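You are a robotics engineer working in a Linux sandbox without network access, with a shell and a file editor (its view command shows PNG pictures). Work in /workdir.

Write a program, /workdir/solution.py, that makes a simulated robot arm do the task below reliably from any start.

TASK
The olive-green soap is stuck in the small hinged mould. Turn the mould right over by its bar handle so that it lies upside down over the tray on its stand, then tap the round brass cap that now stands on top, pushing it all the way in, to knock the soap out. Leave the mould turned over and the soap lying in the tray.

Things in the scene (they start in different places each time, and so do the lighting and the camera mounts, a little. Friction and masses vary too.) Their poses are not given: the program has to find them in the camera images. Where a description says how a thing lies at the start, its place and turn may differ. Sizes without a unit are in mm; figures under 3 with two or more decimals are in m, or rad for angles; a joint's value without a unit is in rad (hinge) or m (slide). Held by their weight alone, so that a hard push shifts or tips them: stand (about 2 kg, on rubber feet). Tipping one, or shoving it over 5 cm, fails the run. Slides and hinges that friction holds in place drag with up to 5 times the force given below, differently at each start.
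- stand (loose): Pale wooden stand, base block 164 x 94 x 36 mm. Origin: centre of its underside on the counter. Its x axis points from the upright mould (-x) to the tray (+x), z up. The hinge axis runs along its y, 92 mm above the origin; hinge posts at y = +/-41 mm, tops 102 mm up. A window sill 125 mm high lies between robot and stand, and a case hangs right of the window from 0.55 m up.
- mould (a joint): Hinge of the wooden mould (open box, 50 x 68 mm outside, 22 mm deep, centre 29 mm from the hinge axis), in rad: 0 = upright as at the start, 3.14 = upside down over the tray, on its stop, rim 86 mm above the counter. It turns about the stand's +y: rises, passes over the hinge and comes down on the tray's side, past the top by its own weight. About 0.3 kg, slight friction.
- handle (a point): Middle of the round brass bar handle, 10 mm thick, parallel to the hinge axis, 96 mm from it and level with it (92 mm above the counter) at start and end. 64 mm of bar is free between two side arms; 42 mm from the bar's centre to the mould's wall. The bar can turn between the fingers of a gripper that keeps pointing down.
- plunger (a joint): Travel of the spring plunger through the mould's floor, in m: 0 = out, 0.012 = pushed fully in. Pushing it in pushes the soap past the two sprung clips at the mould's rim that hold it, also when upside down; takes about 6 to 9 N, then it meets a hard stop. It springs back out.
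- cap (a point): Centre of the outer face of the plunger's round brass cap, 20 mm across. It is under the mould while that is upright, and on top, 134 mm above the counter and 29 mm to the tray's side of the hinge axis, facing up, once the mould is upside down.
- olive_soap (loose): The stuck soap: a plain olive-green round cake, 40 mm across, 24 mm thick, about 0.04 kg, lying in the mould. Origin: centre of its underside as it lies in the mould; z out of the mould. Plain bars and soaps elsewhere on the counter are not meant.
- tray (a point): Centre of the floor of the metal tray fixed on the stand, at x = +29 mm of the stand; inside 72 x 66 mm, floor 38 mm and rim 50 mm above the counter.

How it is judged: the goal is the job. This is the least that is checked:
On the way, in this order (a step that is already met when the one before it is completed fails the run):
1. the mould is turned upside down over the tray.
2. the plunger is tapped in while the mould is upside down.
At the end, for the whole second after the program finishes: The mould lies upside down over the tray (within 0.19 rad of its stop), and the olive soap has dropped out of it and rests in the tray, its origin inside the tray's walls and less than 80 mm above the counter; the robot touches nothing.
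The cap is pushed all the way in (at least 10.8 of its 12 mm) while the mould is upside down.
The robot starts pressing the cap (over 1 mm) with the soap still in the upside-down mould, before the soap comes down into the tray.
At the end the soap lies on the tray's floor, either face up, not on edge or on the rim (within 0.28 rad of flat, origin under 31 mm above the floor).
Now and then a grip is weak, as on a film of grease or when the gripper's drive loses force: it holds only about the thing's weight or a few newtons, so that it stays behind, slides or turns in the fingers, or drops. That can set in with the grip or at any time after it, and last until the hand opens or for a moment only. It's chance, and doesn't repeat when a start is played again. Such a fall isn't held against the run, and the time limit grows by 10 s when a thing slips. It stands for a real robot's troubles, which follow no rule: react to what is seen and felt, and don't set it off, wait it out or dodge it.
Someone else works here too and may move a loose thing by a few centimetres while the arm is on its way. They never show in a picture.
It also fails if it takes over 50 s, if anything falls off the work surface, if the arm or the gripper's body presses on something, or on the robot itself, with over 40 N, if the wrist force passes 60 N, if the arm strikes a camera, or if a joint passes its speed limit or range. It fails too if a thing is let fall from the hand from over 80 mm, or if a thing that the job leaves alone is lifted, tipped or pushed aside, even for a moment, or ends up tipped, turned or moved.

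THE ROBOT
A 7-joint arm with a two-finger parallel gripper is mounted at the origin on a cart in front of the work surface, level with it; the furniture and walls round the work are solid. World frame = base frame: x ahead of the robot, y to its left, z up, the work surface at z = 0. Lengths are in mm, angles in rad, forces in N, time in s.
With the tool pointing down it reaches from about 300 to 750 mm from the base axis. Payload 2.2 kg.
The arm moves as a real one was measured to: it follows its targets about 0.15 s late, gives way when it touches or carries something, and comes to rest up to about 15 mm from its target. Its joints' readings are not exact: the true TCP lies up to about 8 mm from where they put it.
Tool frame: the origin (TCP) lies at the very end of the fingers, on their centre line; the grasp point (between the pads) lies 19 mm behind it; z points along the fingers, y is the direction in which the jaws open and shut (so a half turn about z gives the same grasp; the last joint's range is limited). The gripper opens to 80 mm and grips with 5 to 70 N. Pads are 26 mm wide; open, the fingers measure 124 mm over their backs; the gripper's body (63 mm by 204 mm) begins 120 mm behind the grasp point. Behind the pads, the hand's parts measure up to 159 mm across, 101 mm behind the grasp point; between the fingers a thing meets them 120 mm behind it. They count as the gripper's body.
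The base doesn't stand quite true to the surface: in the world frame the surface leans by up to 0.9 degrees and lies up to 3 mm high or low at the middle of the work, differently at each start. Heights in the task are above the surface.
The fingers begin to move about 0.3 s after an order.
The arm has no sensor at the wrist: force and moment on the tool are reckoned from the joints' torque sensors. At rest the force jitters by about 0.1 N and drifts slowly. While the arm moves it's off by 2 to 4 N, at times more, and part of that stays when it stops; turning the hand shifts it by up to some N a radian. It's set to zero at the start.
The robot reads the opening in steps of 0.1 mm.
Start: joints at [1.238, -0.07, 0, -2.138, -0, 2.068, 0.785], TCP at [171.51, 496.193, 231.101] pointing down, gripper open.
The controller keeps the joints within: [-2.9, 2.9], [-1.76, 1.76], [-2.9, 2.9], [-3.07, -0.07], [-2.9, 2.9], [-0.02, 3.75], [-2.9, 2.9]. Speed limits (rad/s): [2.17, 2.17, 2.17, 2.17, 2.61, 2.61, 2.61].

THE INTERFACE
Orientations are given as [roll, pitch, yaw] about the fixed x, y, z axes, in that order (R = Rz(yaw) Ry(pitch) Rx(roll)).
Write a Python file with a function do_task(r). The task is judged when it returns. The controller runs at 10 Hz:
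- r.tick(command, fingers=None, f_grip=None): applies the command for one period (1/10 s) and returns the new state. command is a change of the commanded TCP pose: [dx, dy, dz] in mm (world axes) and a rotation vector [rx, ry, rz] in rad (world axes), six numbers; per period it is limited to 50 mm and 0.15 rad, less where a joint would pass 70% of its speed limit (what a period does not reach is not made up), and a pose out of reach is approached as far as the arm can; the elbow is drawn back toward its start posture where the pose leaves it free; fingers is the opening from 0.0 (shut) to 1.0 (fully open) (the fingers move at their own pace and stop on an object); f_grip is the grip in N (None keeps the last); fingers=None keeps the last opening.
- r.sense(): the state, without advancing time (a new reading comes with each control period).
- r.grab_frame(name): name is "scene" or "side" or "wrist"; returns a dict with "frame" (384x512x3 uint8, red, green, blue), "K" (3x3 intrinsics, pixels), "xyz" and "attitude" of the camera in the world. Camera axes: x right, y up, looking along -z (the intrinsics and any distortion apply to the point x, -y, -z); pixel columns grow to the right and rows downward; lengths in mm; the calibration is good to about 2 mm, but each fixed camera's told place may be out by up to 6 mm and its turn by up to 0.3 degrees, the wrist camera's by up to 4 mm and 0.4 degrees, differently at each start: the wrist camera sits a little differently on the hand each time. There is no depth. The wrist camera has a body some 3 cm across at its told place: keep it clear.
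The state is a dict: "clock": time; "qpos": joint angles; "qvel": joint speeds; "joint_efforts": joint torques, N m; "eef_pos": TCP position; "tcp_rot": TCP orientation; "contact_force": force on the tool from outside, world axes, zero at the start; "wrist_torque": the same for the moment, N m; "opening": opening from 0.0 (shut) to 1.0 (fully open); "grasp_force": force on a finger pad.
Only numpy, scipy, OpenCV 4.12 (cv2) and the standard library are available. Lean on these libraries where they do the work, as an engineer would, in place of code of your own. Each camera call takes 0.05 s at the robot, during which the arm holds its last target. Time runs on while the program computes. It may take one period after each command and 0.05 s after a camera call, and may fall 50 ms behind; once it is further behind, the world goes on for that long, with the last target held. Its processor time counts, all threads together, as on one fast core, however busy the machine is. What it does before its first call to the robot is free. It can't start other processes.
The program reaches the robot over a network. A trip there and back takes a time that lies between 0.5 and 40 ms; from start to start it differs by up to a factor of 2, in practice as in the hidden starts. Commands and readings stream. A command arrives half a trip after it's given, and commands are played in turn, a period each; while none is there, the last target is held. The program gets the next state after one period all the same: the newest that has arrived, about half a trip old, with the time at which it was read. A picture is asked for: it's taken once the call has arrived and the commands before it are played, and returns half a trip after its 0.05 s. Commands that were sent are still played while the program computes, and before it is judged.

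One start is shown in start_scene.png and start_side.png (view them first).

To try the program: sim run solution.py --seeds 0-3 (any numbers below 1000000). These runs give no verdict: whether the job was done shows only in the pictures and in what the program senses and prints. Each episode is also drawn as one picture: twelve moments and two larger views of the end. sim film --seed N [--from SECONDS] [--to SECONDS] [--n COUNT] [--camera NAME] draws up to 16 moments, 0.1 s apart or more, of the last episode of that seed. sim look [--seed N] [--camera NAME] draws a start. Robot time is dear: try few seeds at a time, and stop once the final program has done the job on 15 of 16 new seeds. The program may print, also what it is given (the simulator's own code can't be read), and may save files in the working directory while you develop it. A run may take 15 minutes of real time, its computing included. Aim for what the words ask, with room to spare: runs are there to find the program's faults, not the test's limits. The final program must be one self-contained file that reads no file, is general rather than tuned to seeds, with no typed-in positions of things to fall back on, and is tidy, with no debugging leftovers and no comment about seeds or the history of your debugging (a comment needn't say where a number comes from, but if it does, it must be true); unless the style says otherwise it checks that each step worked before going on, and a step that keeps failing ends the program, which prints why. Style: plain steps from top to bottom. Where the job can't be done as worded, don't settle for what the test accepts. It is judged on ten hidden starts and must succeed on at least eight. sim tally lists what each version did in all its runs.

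View /workdir/start_scene.png

View /workdir/start_side.png

```bash
cd /workdir; ls -la; sim --help; sim run --help; sim look --help; sim film --help; nproc; python3 -V
```

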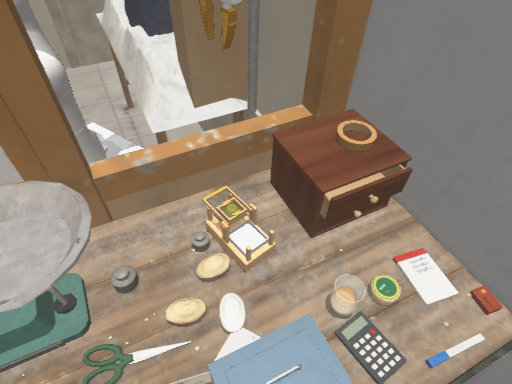

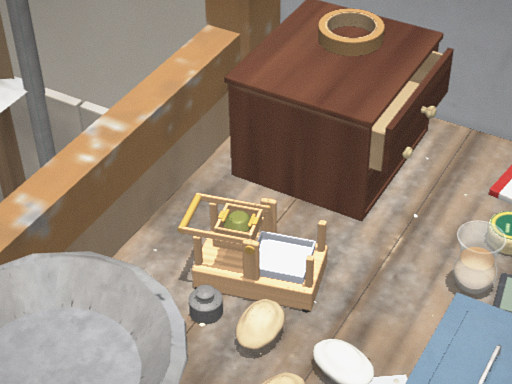

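```text
total 592
drwxr-xr-x  3 agent agent   4096 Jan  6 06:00 .
drwxr-xr-x 23 root  root    4096 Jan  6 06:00 ..
drwxr-xr-x  2 agent agent   4096 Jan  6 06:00 pics
-rw-r--r--  1 agent agent 264957 Jan  1  1970 start_scene.png
-rw-r--r--  1 agent agent 325835 Jan  1  1970 start_side.png
usage: sim [-h] {run,look,film,tally} ...

positional arguments:
  {run,look,film,tally}

options:
  -h, --help            show this help message and exit
usage: sim run [-h] [--seeds SEEDS] [--film] program

positional arguments:
  program

options:
  -h, --help     show this help message and exit
  --seeds SEEDS
  --film
usage: sim look [-h] [--seed SEED] [--camera CAMERA]

options:
  -h, --help       show this help message and exit
  --seed SEED
  --camera CAMERA
usage: sim film [-h] [--seed SEED] [--from START] [--to STOP] [--n N]
                [--camera CAMERA]

options:
  -h, --help       show this help message and exit
  --seed SEED
  --from START
  --to STOP
  --n N
  --camera CAMERA
4
Python 3.13.15
```

```bash
cd /workdir; for s in 0 1 2 3 4 5; do sim look --seed $s; done; sim look --seed 0 --camera wrist; ls pics; sim tally
```

```text
picture: /workdir/pics/look_1.png
picture: /workdir/pics/look_2.png
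picture: /workdir/pics/look_3.png
picture: /workdir/pics/look_4.png
picture: /workdir/pics/look_5.png
picture: /workdir/pics/look_6.png
picture: /workdir/pics/look_7.png
look_1.png
look_2.png
look_3.png
look_4.png
look_5.png
look_6.png
look_7.png
no runs yet
```

```bash
cd /workdir; python3 -c "
import cv2,numpy as np
im=[cv2.imread(f'pics/look_{i}.png') for i in range(1,8)]
print([i.shape for i in im])
cv2.imwrite('m.png',np.vstack([np.hstack(im[0:3]),np.hstack(im[3:6])]))"
```

View /workdir/m.png

View /workdir/pics/look_7.png

```text
[(384, 512, 3), (384, 512, 3), (384, 512, 3), (384, 512, 3), (384, 512, 3), (384, 512, 3), (384, 512, 3)]
```

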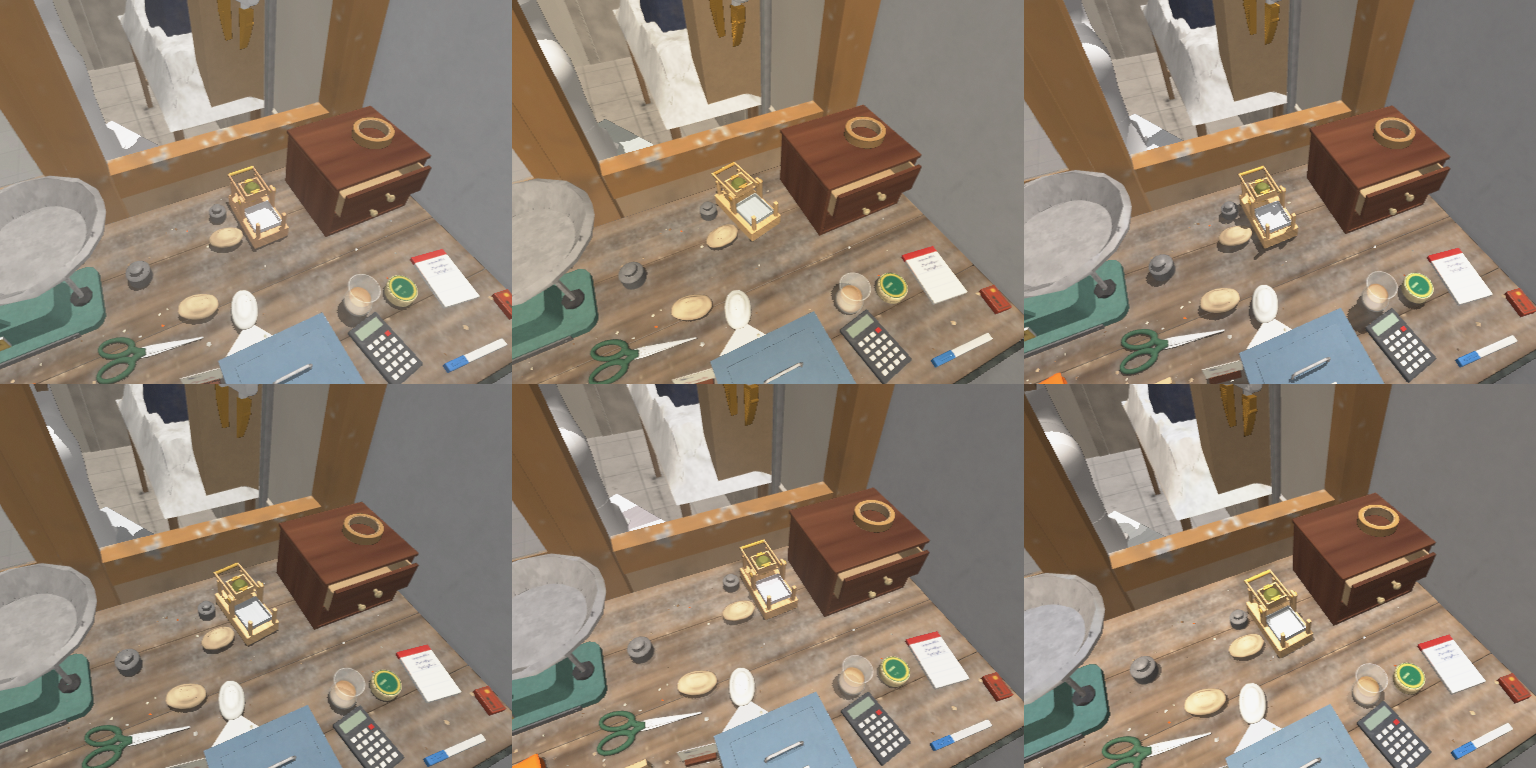

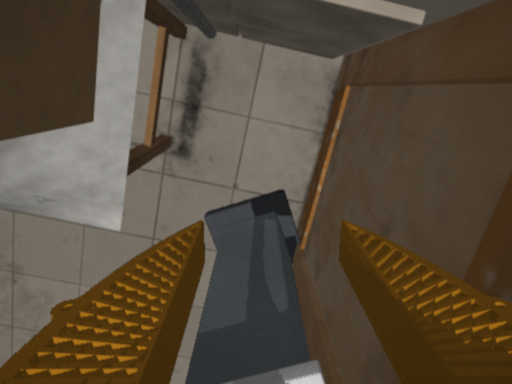

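```bash
cd /workdir; mkdir -p d; cat > p0.py <<'E'
import numpy as np, pickle, time
def do_task(r):
    s=r.sense(); print(s)
    o={}
    for n in ("scene","side","wrist"):
        f=r.grab_frame(n); o[n]=f
        print(n,{k:v for k,v in f.items() if k!='frame'})
    o['s']=s
    pickle.dump(o,open(f'd/p0_{int(time.time()*1000)%10**8}_{int(abs(o["scene"]["xyz"][0])*1000)}.pkl','wb'))
E
sim run p0.py --seeds 0; ls d pics
```

```text
seed 0: ran (1.57 s)
  peaks (forces smoothed over 0.04 s; joint_speed as a share of its limit): {'wrist_N': 0.03, 'joint_speed': 0.0}
  printed:
    {'clock': 0.0, 'qpos': array([ 1.23799785e+00, -7.12818652e-02,  3.86860049e-06, -2.14108324e+00,
           -2.08967386e-07,  2.06791338e+00,  7.85003879e-01]), 'qvel': array([-0.00185731, -0.00096622, -0.00129922, -0.00028553,  0.00083968,
            0.00274741,  0.00035165]), 'joint_efforts': array([-9.16446796e-02, -2.79945903e+01, -1.64141007e-01,  2.31229544e+01,
            5.59950187e-01,  2.52157155e+00,  7.31596756e-03]), 'eef_pos': array([171.13430896, 495.10791423, 230.2835678 ]), 'tcp_rot': array([3.14159219e+00, 1.88799338e-03, 1.23799793e+00]), 'contact_force': array([0., 0., 0.]), 'wrist_torque': array([-0.00195024, -0.00126149, -0.00293348]), 'grasp_force': 0.0, 'opening': 0.99927950310559}
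    scene {'K': array([[339.43258358,   0.        , 252.15000762],
           [  0.        , 339.43258358, 193.44591407],
           [  0.        ,   0.        ,   1.        ]]), 'xyz': array([ 860.58506608, -361.8658862 ,  706.51743708]), 'attitude': array([0.75409706, 0.01352904, 0.62751633])}
    side {'K': array([[952.73396417,   0.        , 242.81362918],
           [  0.        , 952.73396417, 192.68120449],
           [  0.        ,   0.        ,   1.        ]]), 'xyz': array([ 533.03698589, -891.7776872 ,  929.69053026]), 'attitude': array([ 0.86937786,  0.01866371, -0.00445898])}
    wrist {'K': array([[336.97178379,   0.        , 255.65090051],
           [  0.        , 336.97178379, 188.87712404],
           [  0.        ,   0.        ,   1.        ]]), 'xyz': array([189.58809928, 574.0401572 , 415.32076965]), 'attitude': array([-2.78853600e-01,  1.19383600e-04, -3.33367521e-01])}
1 run
d:
p0_16883403_860585.pkl

pics:
look_1.png
look_2.png
look_3.png
look_4.png
look_5.png
look_6.png
look_7.png
```

```bash
cd /workdir; cat > u.py <<'E'
import numpy as np, pickle, cv2, glob
from scipy.spatial.transform import Rotation as Ro
def Rc(f): return Ro.from_euler('xyz',f['attitude']).as_matrix()@np.diag([1,-1,-1.])
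def ray(f,uv):
    d=Rc(f)@np.linalg.solve(f['K'],[uv[0],uv[1],1.]); return d/np.linalg.norm(d)
def onz(f,uv,z):
    d=ray(f,uv); return f['xyz']+d*(z-f['xyz'][2])/d[2]
def proj(f,P):
    q=(np.atleast_2d(P)-f['xyz'])@Rc(f)@f['K'].T; return q[:,:2]/q[:,2:]
def tri(*a):
    A=0;b=0
    for f,uv in a:
        d=ray(f,uv);M=np.eye(3)-np.outer(d,d);A=A+M;b=b+M@f['xyz']
    return np.linalg.solve(A,b)
E
python3 -c "
from u import *
o=pickle.load(open(glob.glob('d/p0*')[0],'rb'))
cv2.imwrite('m.png',np.hstack([cv2.resize(o[n]['frame'][...,::-1],None,fx=2,fy=2,interpolation=cv2.INTER_CUBIC) for n in ('scene','side')]))"
```

View /workdir/m.png

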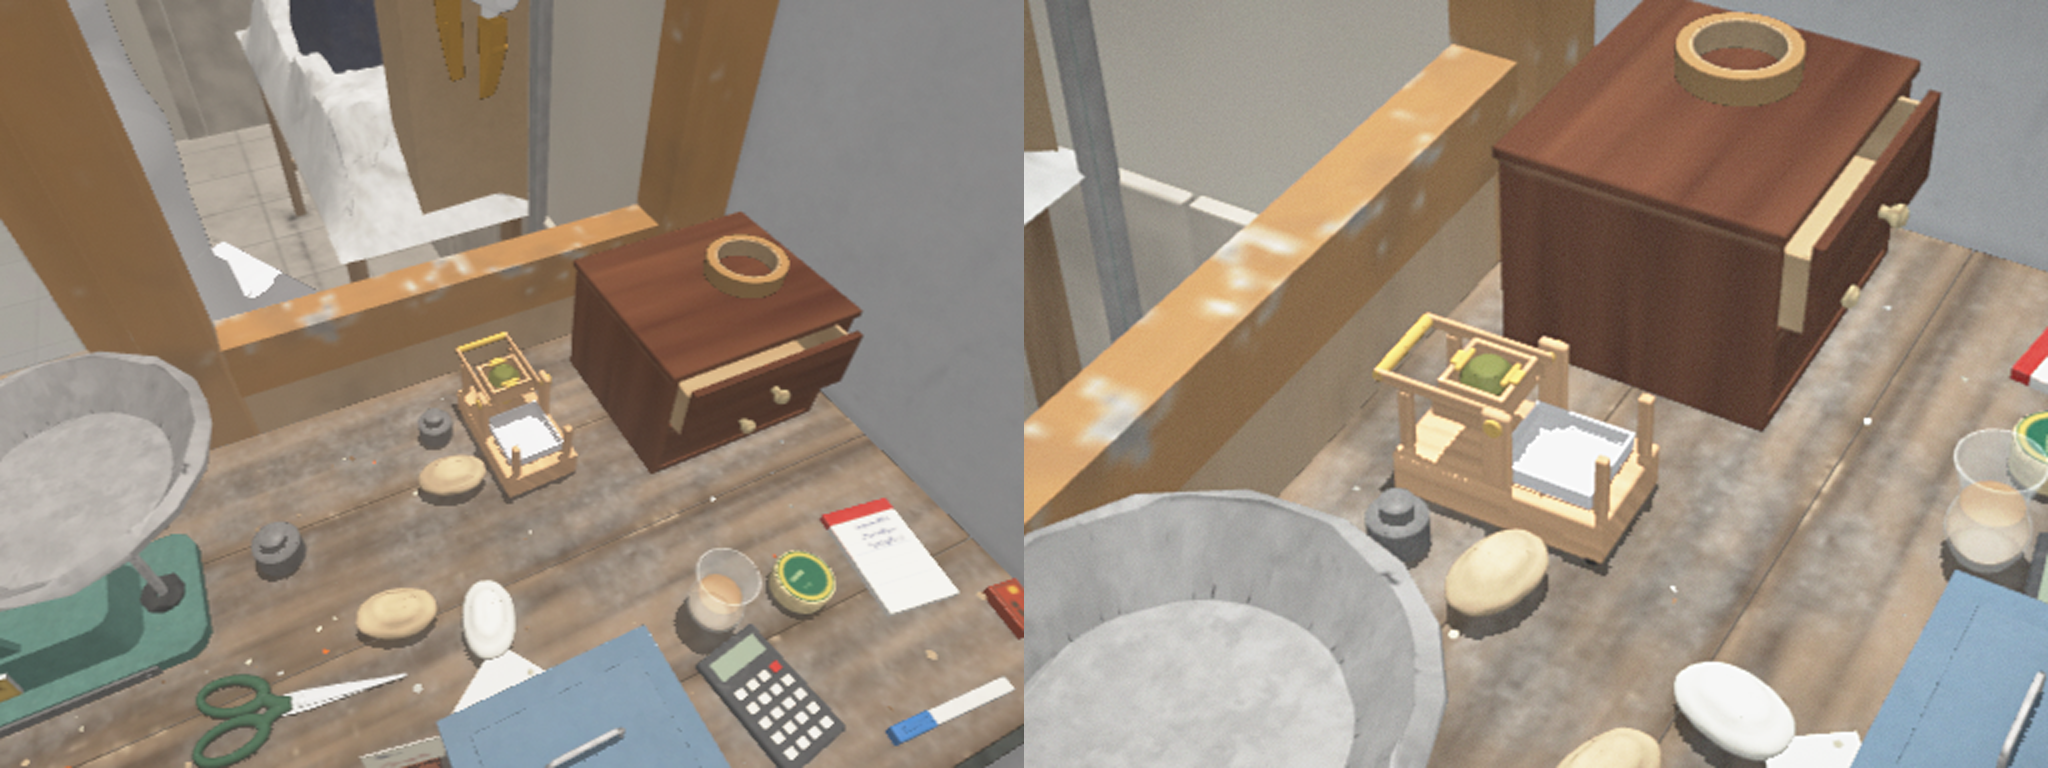

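```bash
cd /workdir; python3 -c "
from u import *
np.set_printoptions(precision=1,suppress=True)
o=pickle.load(open(glob.glob('d/p0*')[0],'rb'));A=o['scene'];B=o['side']
a=lambda x,y:(A,(x/2-.25,y/2-.25)); b=lambda x,y:(B,((x-1024)/2-.25,y/2-.25))
for n,p,q in [('soap',(504,372),(1488,368)),('bar-',(458,350),(1381,372)),('bar+',(506,334),(1429,318)),('sill far in',(657,225),(1517,64)),('sill far out',(638,205),(1455,45)),('box corner',(575,264),(1495,152)),('box c2',(668,377),(1783,240)),('box c3',(860,312),(1920,63)),('boxbot',(654,470),(1760,428)),('ring',(747,257),(1740,45))]:
  P=tri(a(*p),b(*q));print(n,P,proj(A,P)*2,proj(B,P)*2+[1024,0])
print('sill near',onz(*a(222,350),125),onz(*a(215,322),125))
print('post base',onz(*a(255,435),0), onz(*a(210,450),0))
print('pan', onz(*a(210,420),150),onz(*b(1445,680),150),onz(*a(210,420),200),onz(*b(1445,680),200))
print('pole', tri(a(538,225),b(1125,320)),tri(a(540,0),b(1060,0)))
for p in [(540,0),(538,225)]: print([onz(*a(*p),z) for z in (-200,0,200)])
for p in [(1060,0),(1125,320)]: print([onz(*b(*p),z) for z in (-200,0,200)])
"; ls pics; sim film --seed 0 --n 2
```

```text
soap [505.9 111.6 101.4] [[503.5 373.4]] [[1486.   364.4]]
bar- [432.8 111.   99.8] [[457.5 351.2]] [[1379.2  368.6]]
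bar+ [463.7 173.9  96.8] [[505.5 335.3]] [[1427.2  314.5]]
sill far in [529. 467. 130.] [[656.1 226.8]] [[1515.6   59.4]]
sill far out [477.8 503.8 127.2] [[637.1 206.6]] [[1453.7   40.7]]
box corner [512.7 257.8 180.5] [[574.4 265.2]] [[1493.6  148.6]]
box c2 [703.2 136.6 187.6] [[667.6 379.6]] [[1780.3  235.1]]
box c3 [834.9 370.3 180. ] [[859.3 313.3]] [[1918.6   59.9]]
boxbot [703.9 164.5  -5.2] [[653.7 471. ]] [[1758.   425.4]]
ring [695.2 354.1 208.8] [[746.1 258.9]] [[1738.5   40.7]]
sill near [207.1 -76.3 125. ] [156.2 -47.6 125. ]
post base [239.7 -95.8   0. ] [ 211.1 -147.5    0. ]
pan [ 314.8 -166.8  150. ] [ 486.6 -212.2  150. ] [ 363.8 -184.4  200. ] [ 489.5 -255.8  200. ]
pole [ 107.2  745.5 -256.9] [205.2 517.4 278.3]
[array([-765.6, 2095.6, -200. ]), array([-406.8, 1553.4,    0. ]), array([ -48.1, 1011.2,  200. ])]
[array([ 105.9,  791.2, -200. ]), array([272.4, 536.8,   0. ]), array([438.9, 282.4, 200. ])]
[array([ -27.9, 1189.7, -200. ]), array([ 71.4, 821.2,   0. ]), array([170.7, 452.7, 200. ])]
[array([ 147.1,  554.1, -200. ]), array([215.4, 298.2,   0. ]), array([283.7,  42.2, 200. ])]
look_1.png
look_2.png
look_3.png
look_4.png
look_5.png
look_6.png
look_7.png
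picture: /workdir/pics/part_0_0.png
```

View /workdir/pics/part_0_0.png

```bash
cd /workdir; sim look --camera foo; ls . pics
```

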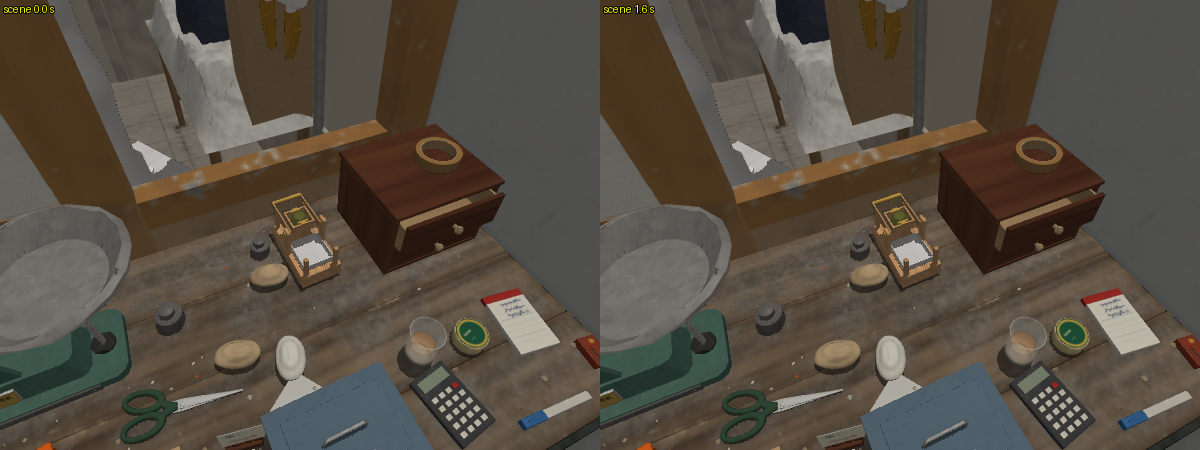

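```text
.:
d
m.png
p0.py
pics
start_scene.png
start_side.png
u.py

pics:
look_1.png
look_2.png
look_3.png
look_4.png
look_5.png
look_6.png
look_7.png
part_0_0.png
refused: cameras: scene, side, wrist
```

```bash
cd /workdir; cat > p1.py <<'E'
import numpy as np, pickle, time
from scipy.spatial.transform import Rotation as Ro
np.set_printoptions(precision=1,suppress=True,linewidth=200)
def do_task(r):
    s=r.sense(); C={'p':s['eef_pos'].copy(),'R':Ro.from_euler('xyz',s['tcp_rot'])}
    out=[];log=[]
    def go(p,yaw,T,f=None,hold=6):
        p=np.array(p,float);R=Ro.from_euler('xyz',[np.pi,0,yaw]);n=int(T*10)
        d=np.r_[p-C['p'],(R*C['R'].inv()).as_rotvec()]
        u=np.diff((1-np.cos(np.linspace(0,np.pi,n+1)))/2)
        for k in list(u)+[0]*hold:
            s=r.tick(d*k,f);C['p']=C['p']+d[:3]*k;log.append((C['p'],s))
            if k==0: print(round(s['clock'],2),s['eef_pos']-p,s['contact_force'],(Ro.from_euler('xyz',s['tcp_rot'])*R.inv()).as_rotvec()*1000,s['opening'])
        C['R']=R
        o={n:r.grab_frame(n) for n in ("scene","side","wrist")};o['s']=r.sense();out.append(o);print()
    y=1.117
    go([500,115,230],y,3)
    go([448,142,200],y,1,0.0,12)
    go([448,142,150],y,1,0.45)
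    go([448,142,120],y,1)
    go([453,142,120],y,.3)
    go([458,142,120],y,.3)
    go([453,142,120],y,.3)
    go([448,142,120],y,.3)
    go([560,90,160],y,1.5,0.)
    pickle.dump((out,log),open('d/p1.pkl','wb'))
E
sim run p1.py --seeds 0; python3 -c "
from u import *
o,l=pickle.load(open('d/p1.pkl','rb'))
g=lambda i,n:cv2.resize(o[i][n]['frame'][...,::-1],None,fx=1.3,fy=1.3,interpolation=cv2.INTER_CUBIC)
cv2.imwrite('m.png',np.vstack([np.hstack([g(i,'wrist') for i in (0,1,2)]),np.hstack([g(3,'wrist'),g(8,'wrist'),g(8,'side')]),np.hstack([g(3,'side'),g(3,'scene'),g(8,'scene')])]))"
```

View /workdir/m.png

```text
seed 0: stopped at 15.82 s: the arm or the gripper's body pressed on something with over 40 N (arm forearm on shopfront_c2) (15.82 s)
  peaks (forces smoothed over 0.04 s; joint_speed as a share of its limit): {'wrist_N': 2.84, 'joint_speed': 0.18}
  printed:
    3.08 [-6.  -3.   0.6] [ 1.2  1.  -0.9] [-11.   -2.3  -9.7] 0.99927950310559
    3.18 [-4.9 -3.3  0.5] [ 0.8  0.5 -1. ] [-11.   -2.2  -9.2] 0.99927950310559
    3.28 [-4.8 -2.5  0.5] [ 0.9  0.3 -0.6] [-11.3  -2.3  -8.3] 0.99927950310559
    3.38 [-4.9 -2.   0.7] [ 0.9  0.  -0.8] [-11.6  -2.6  -7.8] 0.99927950310559
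    3.48 [-4.8 -2.2  0.9] [ 0.6  0.2 -0.7] [-11.8  -2.9  -7.9] 0.99927950310559
    3.58 [-4.7 -2.4  0.9] [ 0.6  0.3 -0.8] [-11.8  -3.1  -8. ] 0.99927950310559
    
    4.96 [ 0.1 -2.1 -1.2] [ 0.7  0.1 -1.1] [-20.7  25.7  20.7] 0.11154037267080746
    5.06 [-1.3 -2.  -1.6] [ 1.1 -0.1 -0.8] [-20.   22.8  20.2] 0.018335403726708076
    5.16 [-1.2 -2.6 -1.4] [ 0.6 -0.2 -0.8] [-19.7  20.6  18.9] 0.006111801242236025
    5.26 [-0.8 -2.9 -1.3] [ 0.4 -0.2 -0.6] [-19.6  19.7  17.5] 0.006111801242236025
    5.36 [-0.8 -2.8 -1.3] [ 0.4 -0.  -0.6] [-19.5  19.4  16.7] 0.006111801242236025
    5.46 [-0.9 -2.7 -1.3] [ 0.4 -0.2 -0.7] [-19.6  19.3  16.2] 0.006111801242236025
    5.56 [-0.9 -2.6 -1.2] [ 0.5 -0.2 -0.7] [-19.6  19.2  15.6] 0.006111801242236025
    5.66 [-0.9 -2.6 -1.2] [ 0.5 -0.2 -0.7] [-19.6  19.2  14.8] 0.006111801242236025
    5.76 [-0.9 -2.7 -1.2] [ 0.5 -0.2 -0.8] [-19.7  19.1  14.1] 0.006111801242236025
    5.86 [-1.  -2.7 -1.2] [ 0.6 -0.1 -0.8] [-19.7  19.1  13.4] 0.006111801242236025
    5.96 [-1.  -2.6 -1.2] [ 0.5 -0.3 -0.8] [-19.7  19.   12.8] 0.006111801242236025
    6.06 [-1.  -2.6 -1.2] [ 0.6 -0.2 -0.7] [-19.8  19.   12.2] 0.006111801242236025
    
    7.42 [-4.8 -3.3  2.7] [ 0.6 -0.1 -0.1] [-17.2  13.4   5.5] 0.45074534161490687
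    7.53 [-4.4 -3.2  1.8] [ 1.1 -0.2  0.1] [-17.   12.7   5. ] 0.45074534161490687
    7.62 [-4.2 -3.1  1.9] [ 1.  -0.1  0.1] [-16.6  11.9   4.6] 0.45074534161490687
    7.72 [-4.1 -3.1  1.9] [ 1.  -0.1 -0.1] [-16.5  11.6   4.3] 0.45074534161490687
    7.83 [-4.1 -3.1  1.9] [ 1.1 -0.  -0. ] [-16.5  11.5   4. ] 0.45074534161490687
    7.92 [-4.1 -3.1  1.9] [ 1.1 -0.  -0. ] [-16.6  11.5   3.8] 0.45074534161490687
    
    9.29 [-4.6 -3.2  3.2] [ 0.1 -0.5  1.3] [-17.3  12.3   0.9] 0.45074534161490687
    9.39 [-4.4 -3.1  2.5] [ 0.1 -0.2  1.2] [-17.2  11.9   0.7] 0.45074534161490687
    9.49 [-4.2 -3.1  2.6] [ 0.  -0.4  1.2] [-17.   11.4   0.5] 0.45074534161490687
    9.59 [-4.2 -3.   2.6] [ 0.  -0.4  1.1] [-16.9  11.3   0.4] 0.45074534161490687
    9.69 [-4.2 -3.   2.6] [ 0.  -0.5  1.2] [-16.9  11.2   0.3] 0.45074534161490687
    9.79 [-4.2 -3.   2.6] [-0.  -0.5  1.1] [-17.   11.2   0.2] 0.45074534161490687
    
    10.47 [-7.6 -3.6  2.8] [-0.2  0.1  0.6] [-15.7   7.2  -2.2] 0.45074534161490687
    10.57 [-6.9 -3.9  2.6] [-0.5  0.1  0.6] [-15.5   6.2  -3.2] 0.45074534161490687
    10.67 [-6.7 -3.9  2.4] [-0.4  0.1  0.7] [-15.5   6.1  -3.3] 0.45074534161490687
    10.77 [-6.7 -3.8  2.3] [-0.5  0.1  0.7] [-15.6   6.2  -3. ] 0.45074534161490687
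    10.87 [-6.6 -3.7  2.4] [-0.5  0.1  0.8] [-15.6   6.1  -2.9] 0.45074534161490687
    10.97 [-6.6 -3.7  2.4] [-0.5  0.1  0.8] [-15.7   6.1  -3. ] 0.45074534161490687
    
    11.64 [-8.3 -3.9  3.1] [-1.   0.3  0.4] [-15.2   3.6  -5.4] 0.45074534161490687
    11.74 [-6.7 -3.9  2.9] [-0.4 -0.1  0.1] [-15.4   3.4  -6.4] 0.45074534161490687
    11.84 [-6.2 -3.8  2.3] [-0.3 -0.  -0. ] [-15.8   4.2  -6.5] 0.45074534161490687
    11.94 [-6.2 -3.7  2. ] [0.1 0.1 0. ] [-16.1   4.7  -6.2] 0.45074534161490687
    12.04 [-6.2 -3.6  2.1] [ 0.  -0.1 -0. ] [-16.1   4.6  -6. ] 0.45074534161490687
    12.14 [-6.1 -3.6  2.1] [ 0.1 -0.1 -0. ] [-16.1   4.5  -6.1] 0.45074534161490687
    
    12.82 [-1.4 -2.6  2.1] [ 0.8 -0.  -0.1] [-15.9   4.6  -4.4] 0.45074534161490687
    12.92 [-1.8 -2.2  1.9] [ 0.9 -0.4  0. ] [-16.    5.1  -3.6] 0.45074534161490687
    13.02 [-2.  -2.2  1.7] [ 1.3 -0.5  0.1] [-16.1   5.4  -3.5] 0.45074534161490687
    13.12 [-2.  -2.4  1.7] [ 1.3 -0.3  0.2] [-16.1   5.4  -3.8] 0.45074534161490687
    13.22 [-2.  -2.5  1.7] [ 1.3 -0.3  0.2] [-16.1   5.4  -4. ] 0.45074534161490687
    13.32 [-2.  -2.4  1.7] [ 1.3 -0.4  0.2] [-16.2   5.4  -4. ] 0.45074534161490687
    
    13.99 [ 0.4 -2.1 -0.1] [1.  0.4 1. ] [-17.2   9.8  -2.2] 0.45074534161490687
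    14.09 [-0.7 -2.  -0.9] [1.1 0.5 0.5] [-17.8  11.6  -1.4] 0.45074534161490687
    14.19 [-0.9 -1.9 -1. ] [1.3 0.5 0.7] [-17.9  11.9  -1.2] 0.45074534161490687
    14.29 [-0.8 -2.  -1. ] [1.2 0.6 0.6] [-17.9  11.9  -1.4] 0.45074534161490687
    14.39 [-0.8 -2.1 -1. ] [1.2 0.5 0.7] [-17.9  11.9  -1.6] 0.45074534161490687
    14.49 [-0.8 -2.1 -1. ] [1.2 0.5 0.6] [-17.9  11.9  -1.6] 0.45074534161490687
seed 0 drawn, picture: /workdir/pics/film_2_0.png
1 run
Traceback (most recent call last):
  File "<string>", line 3, in <module>
    o,l=pickle.load(open('d/p1.pkl','rb'))
                    ~~~~^^^^^^^^^^^^^^^^^
FileNotFoundError: [Errno 2] No such file or directory: 'd/p1.pkl'
```

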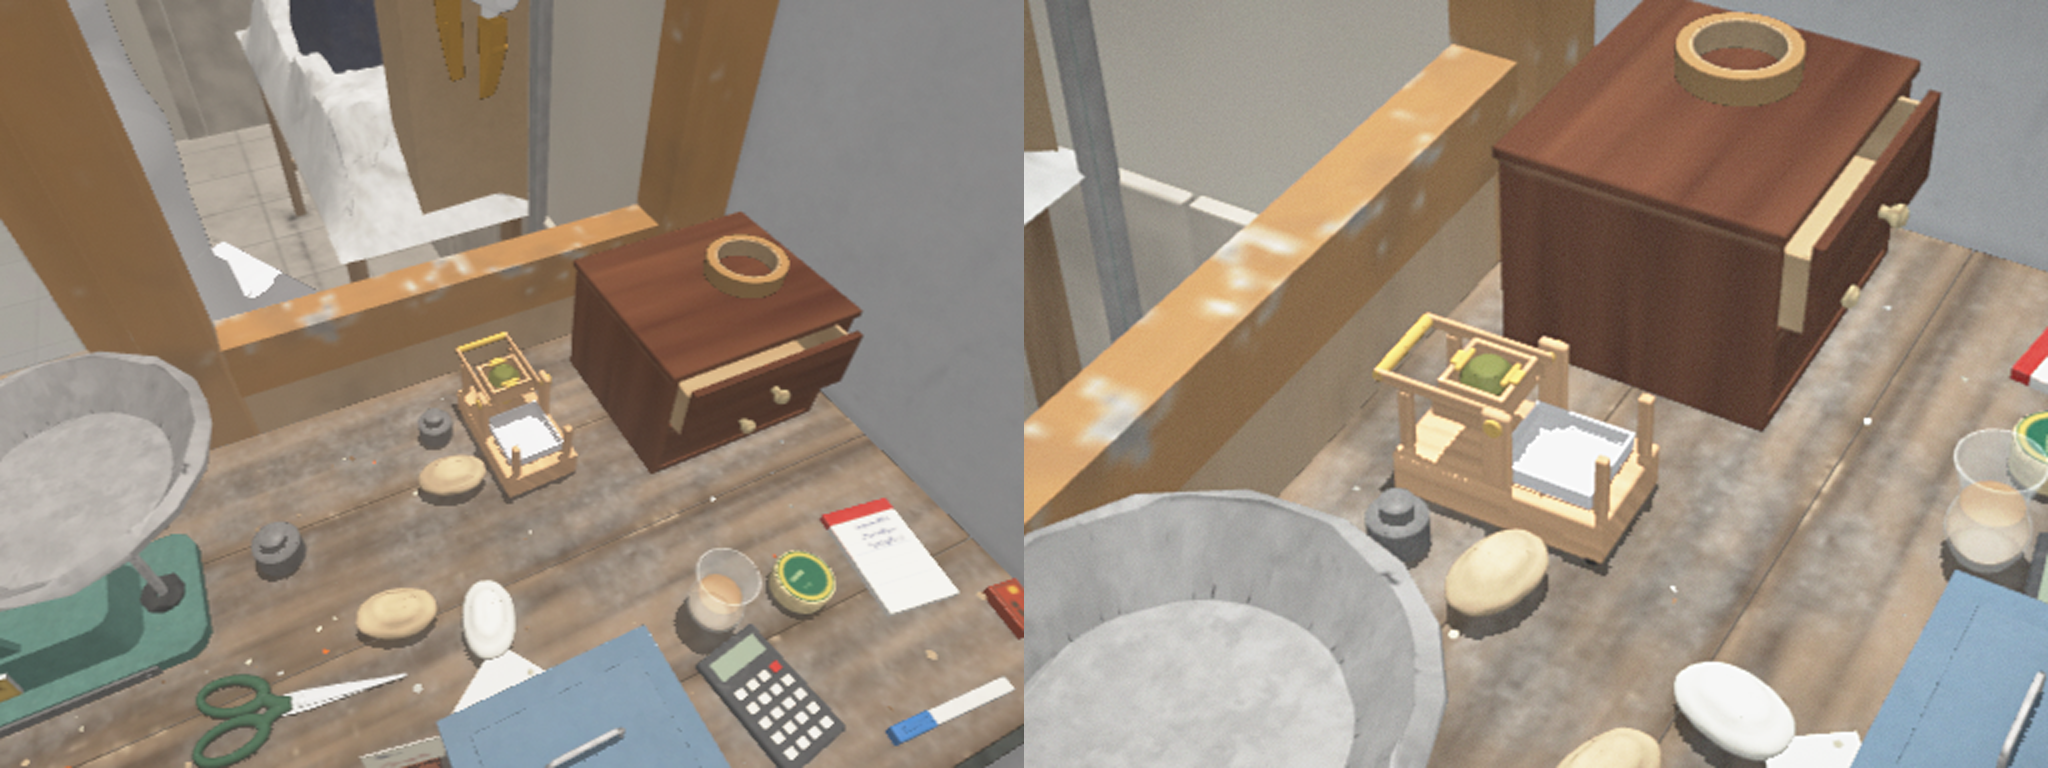

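View /workdir/pics/film_2_0.png

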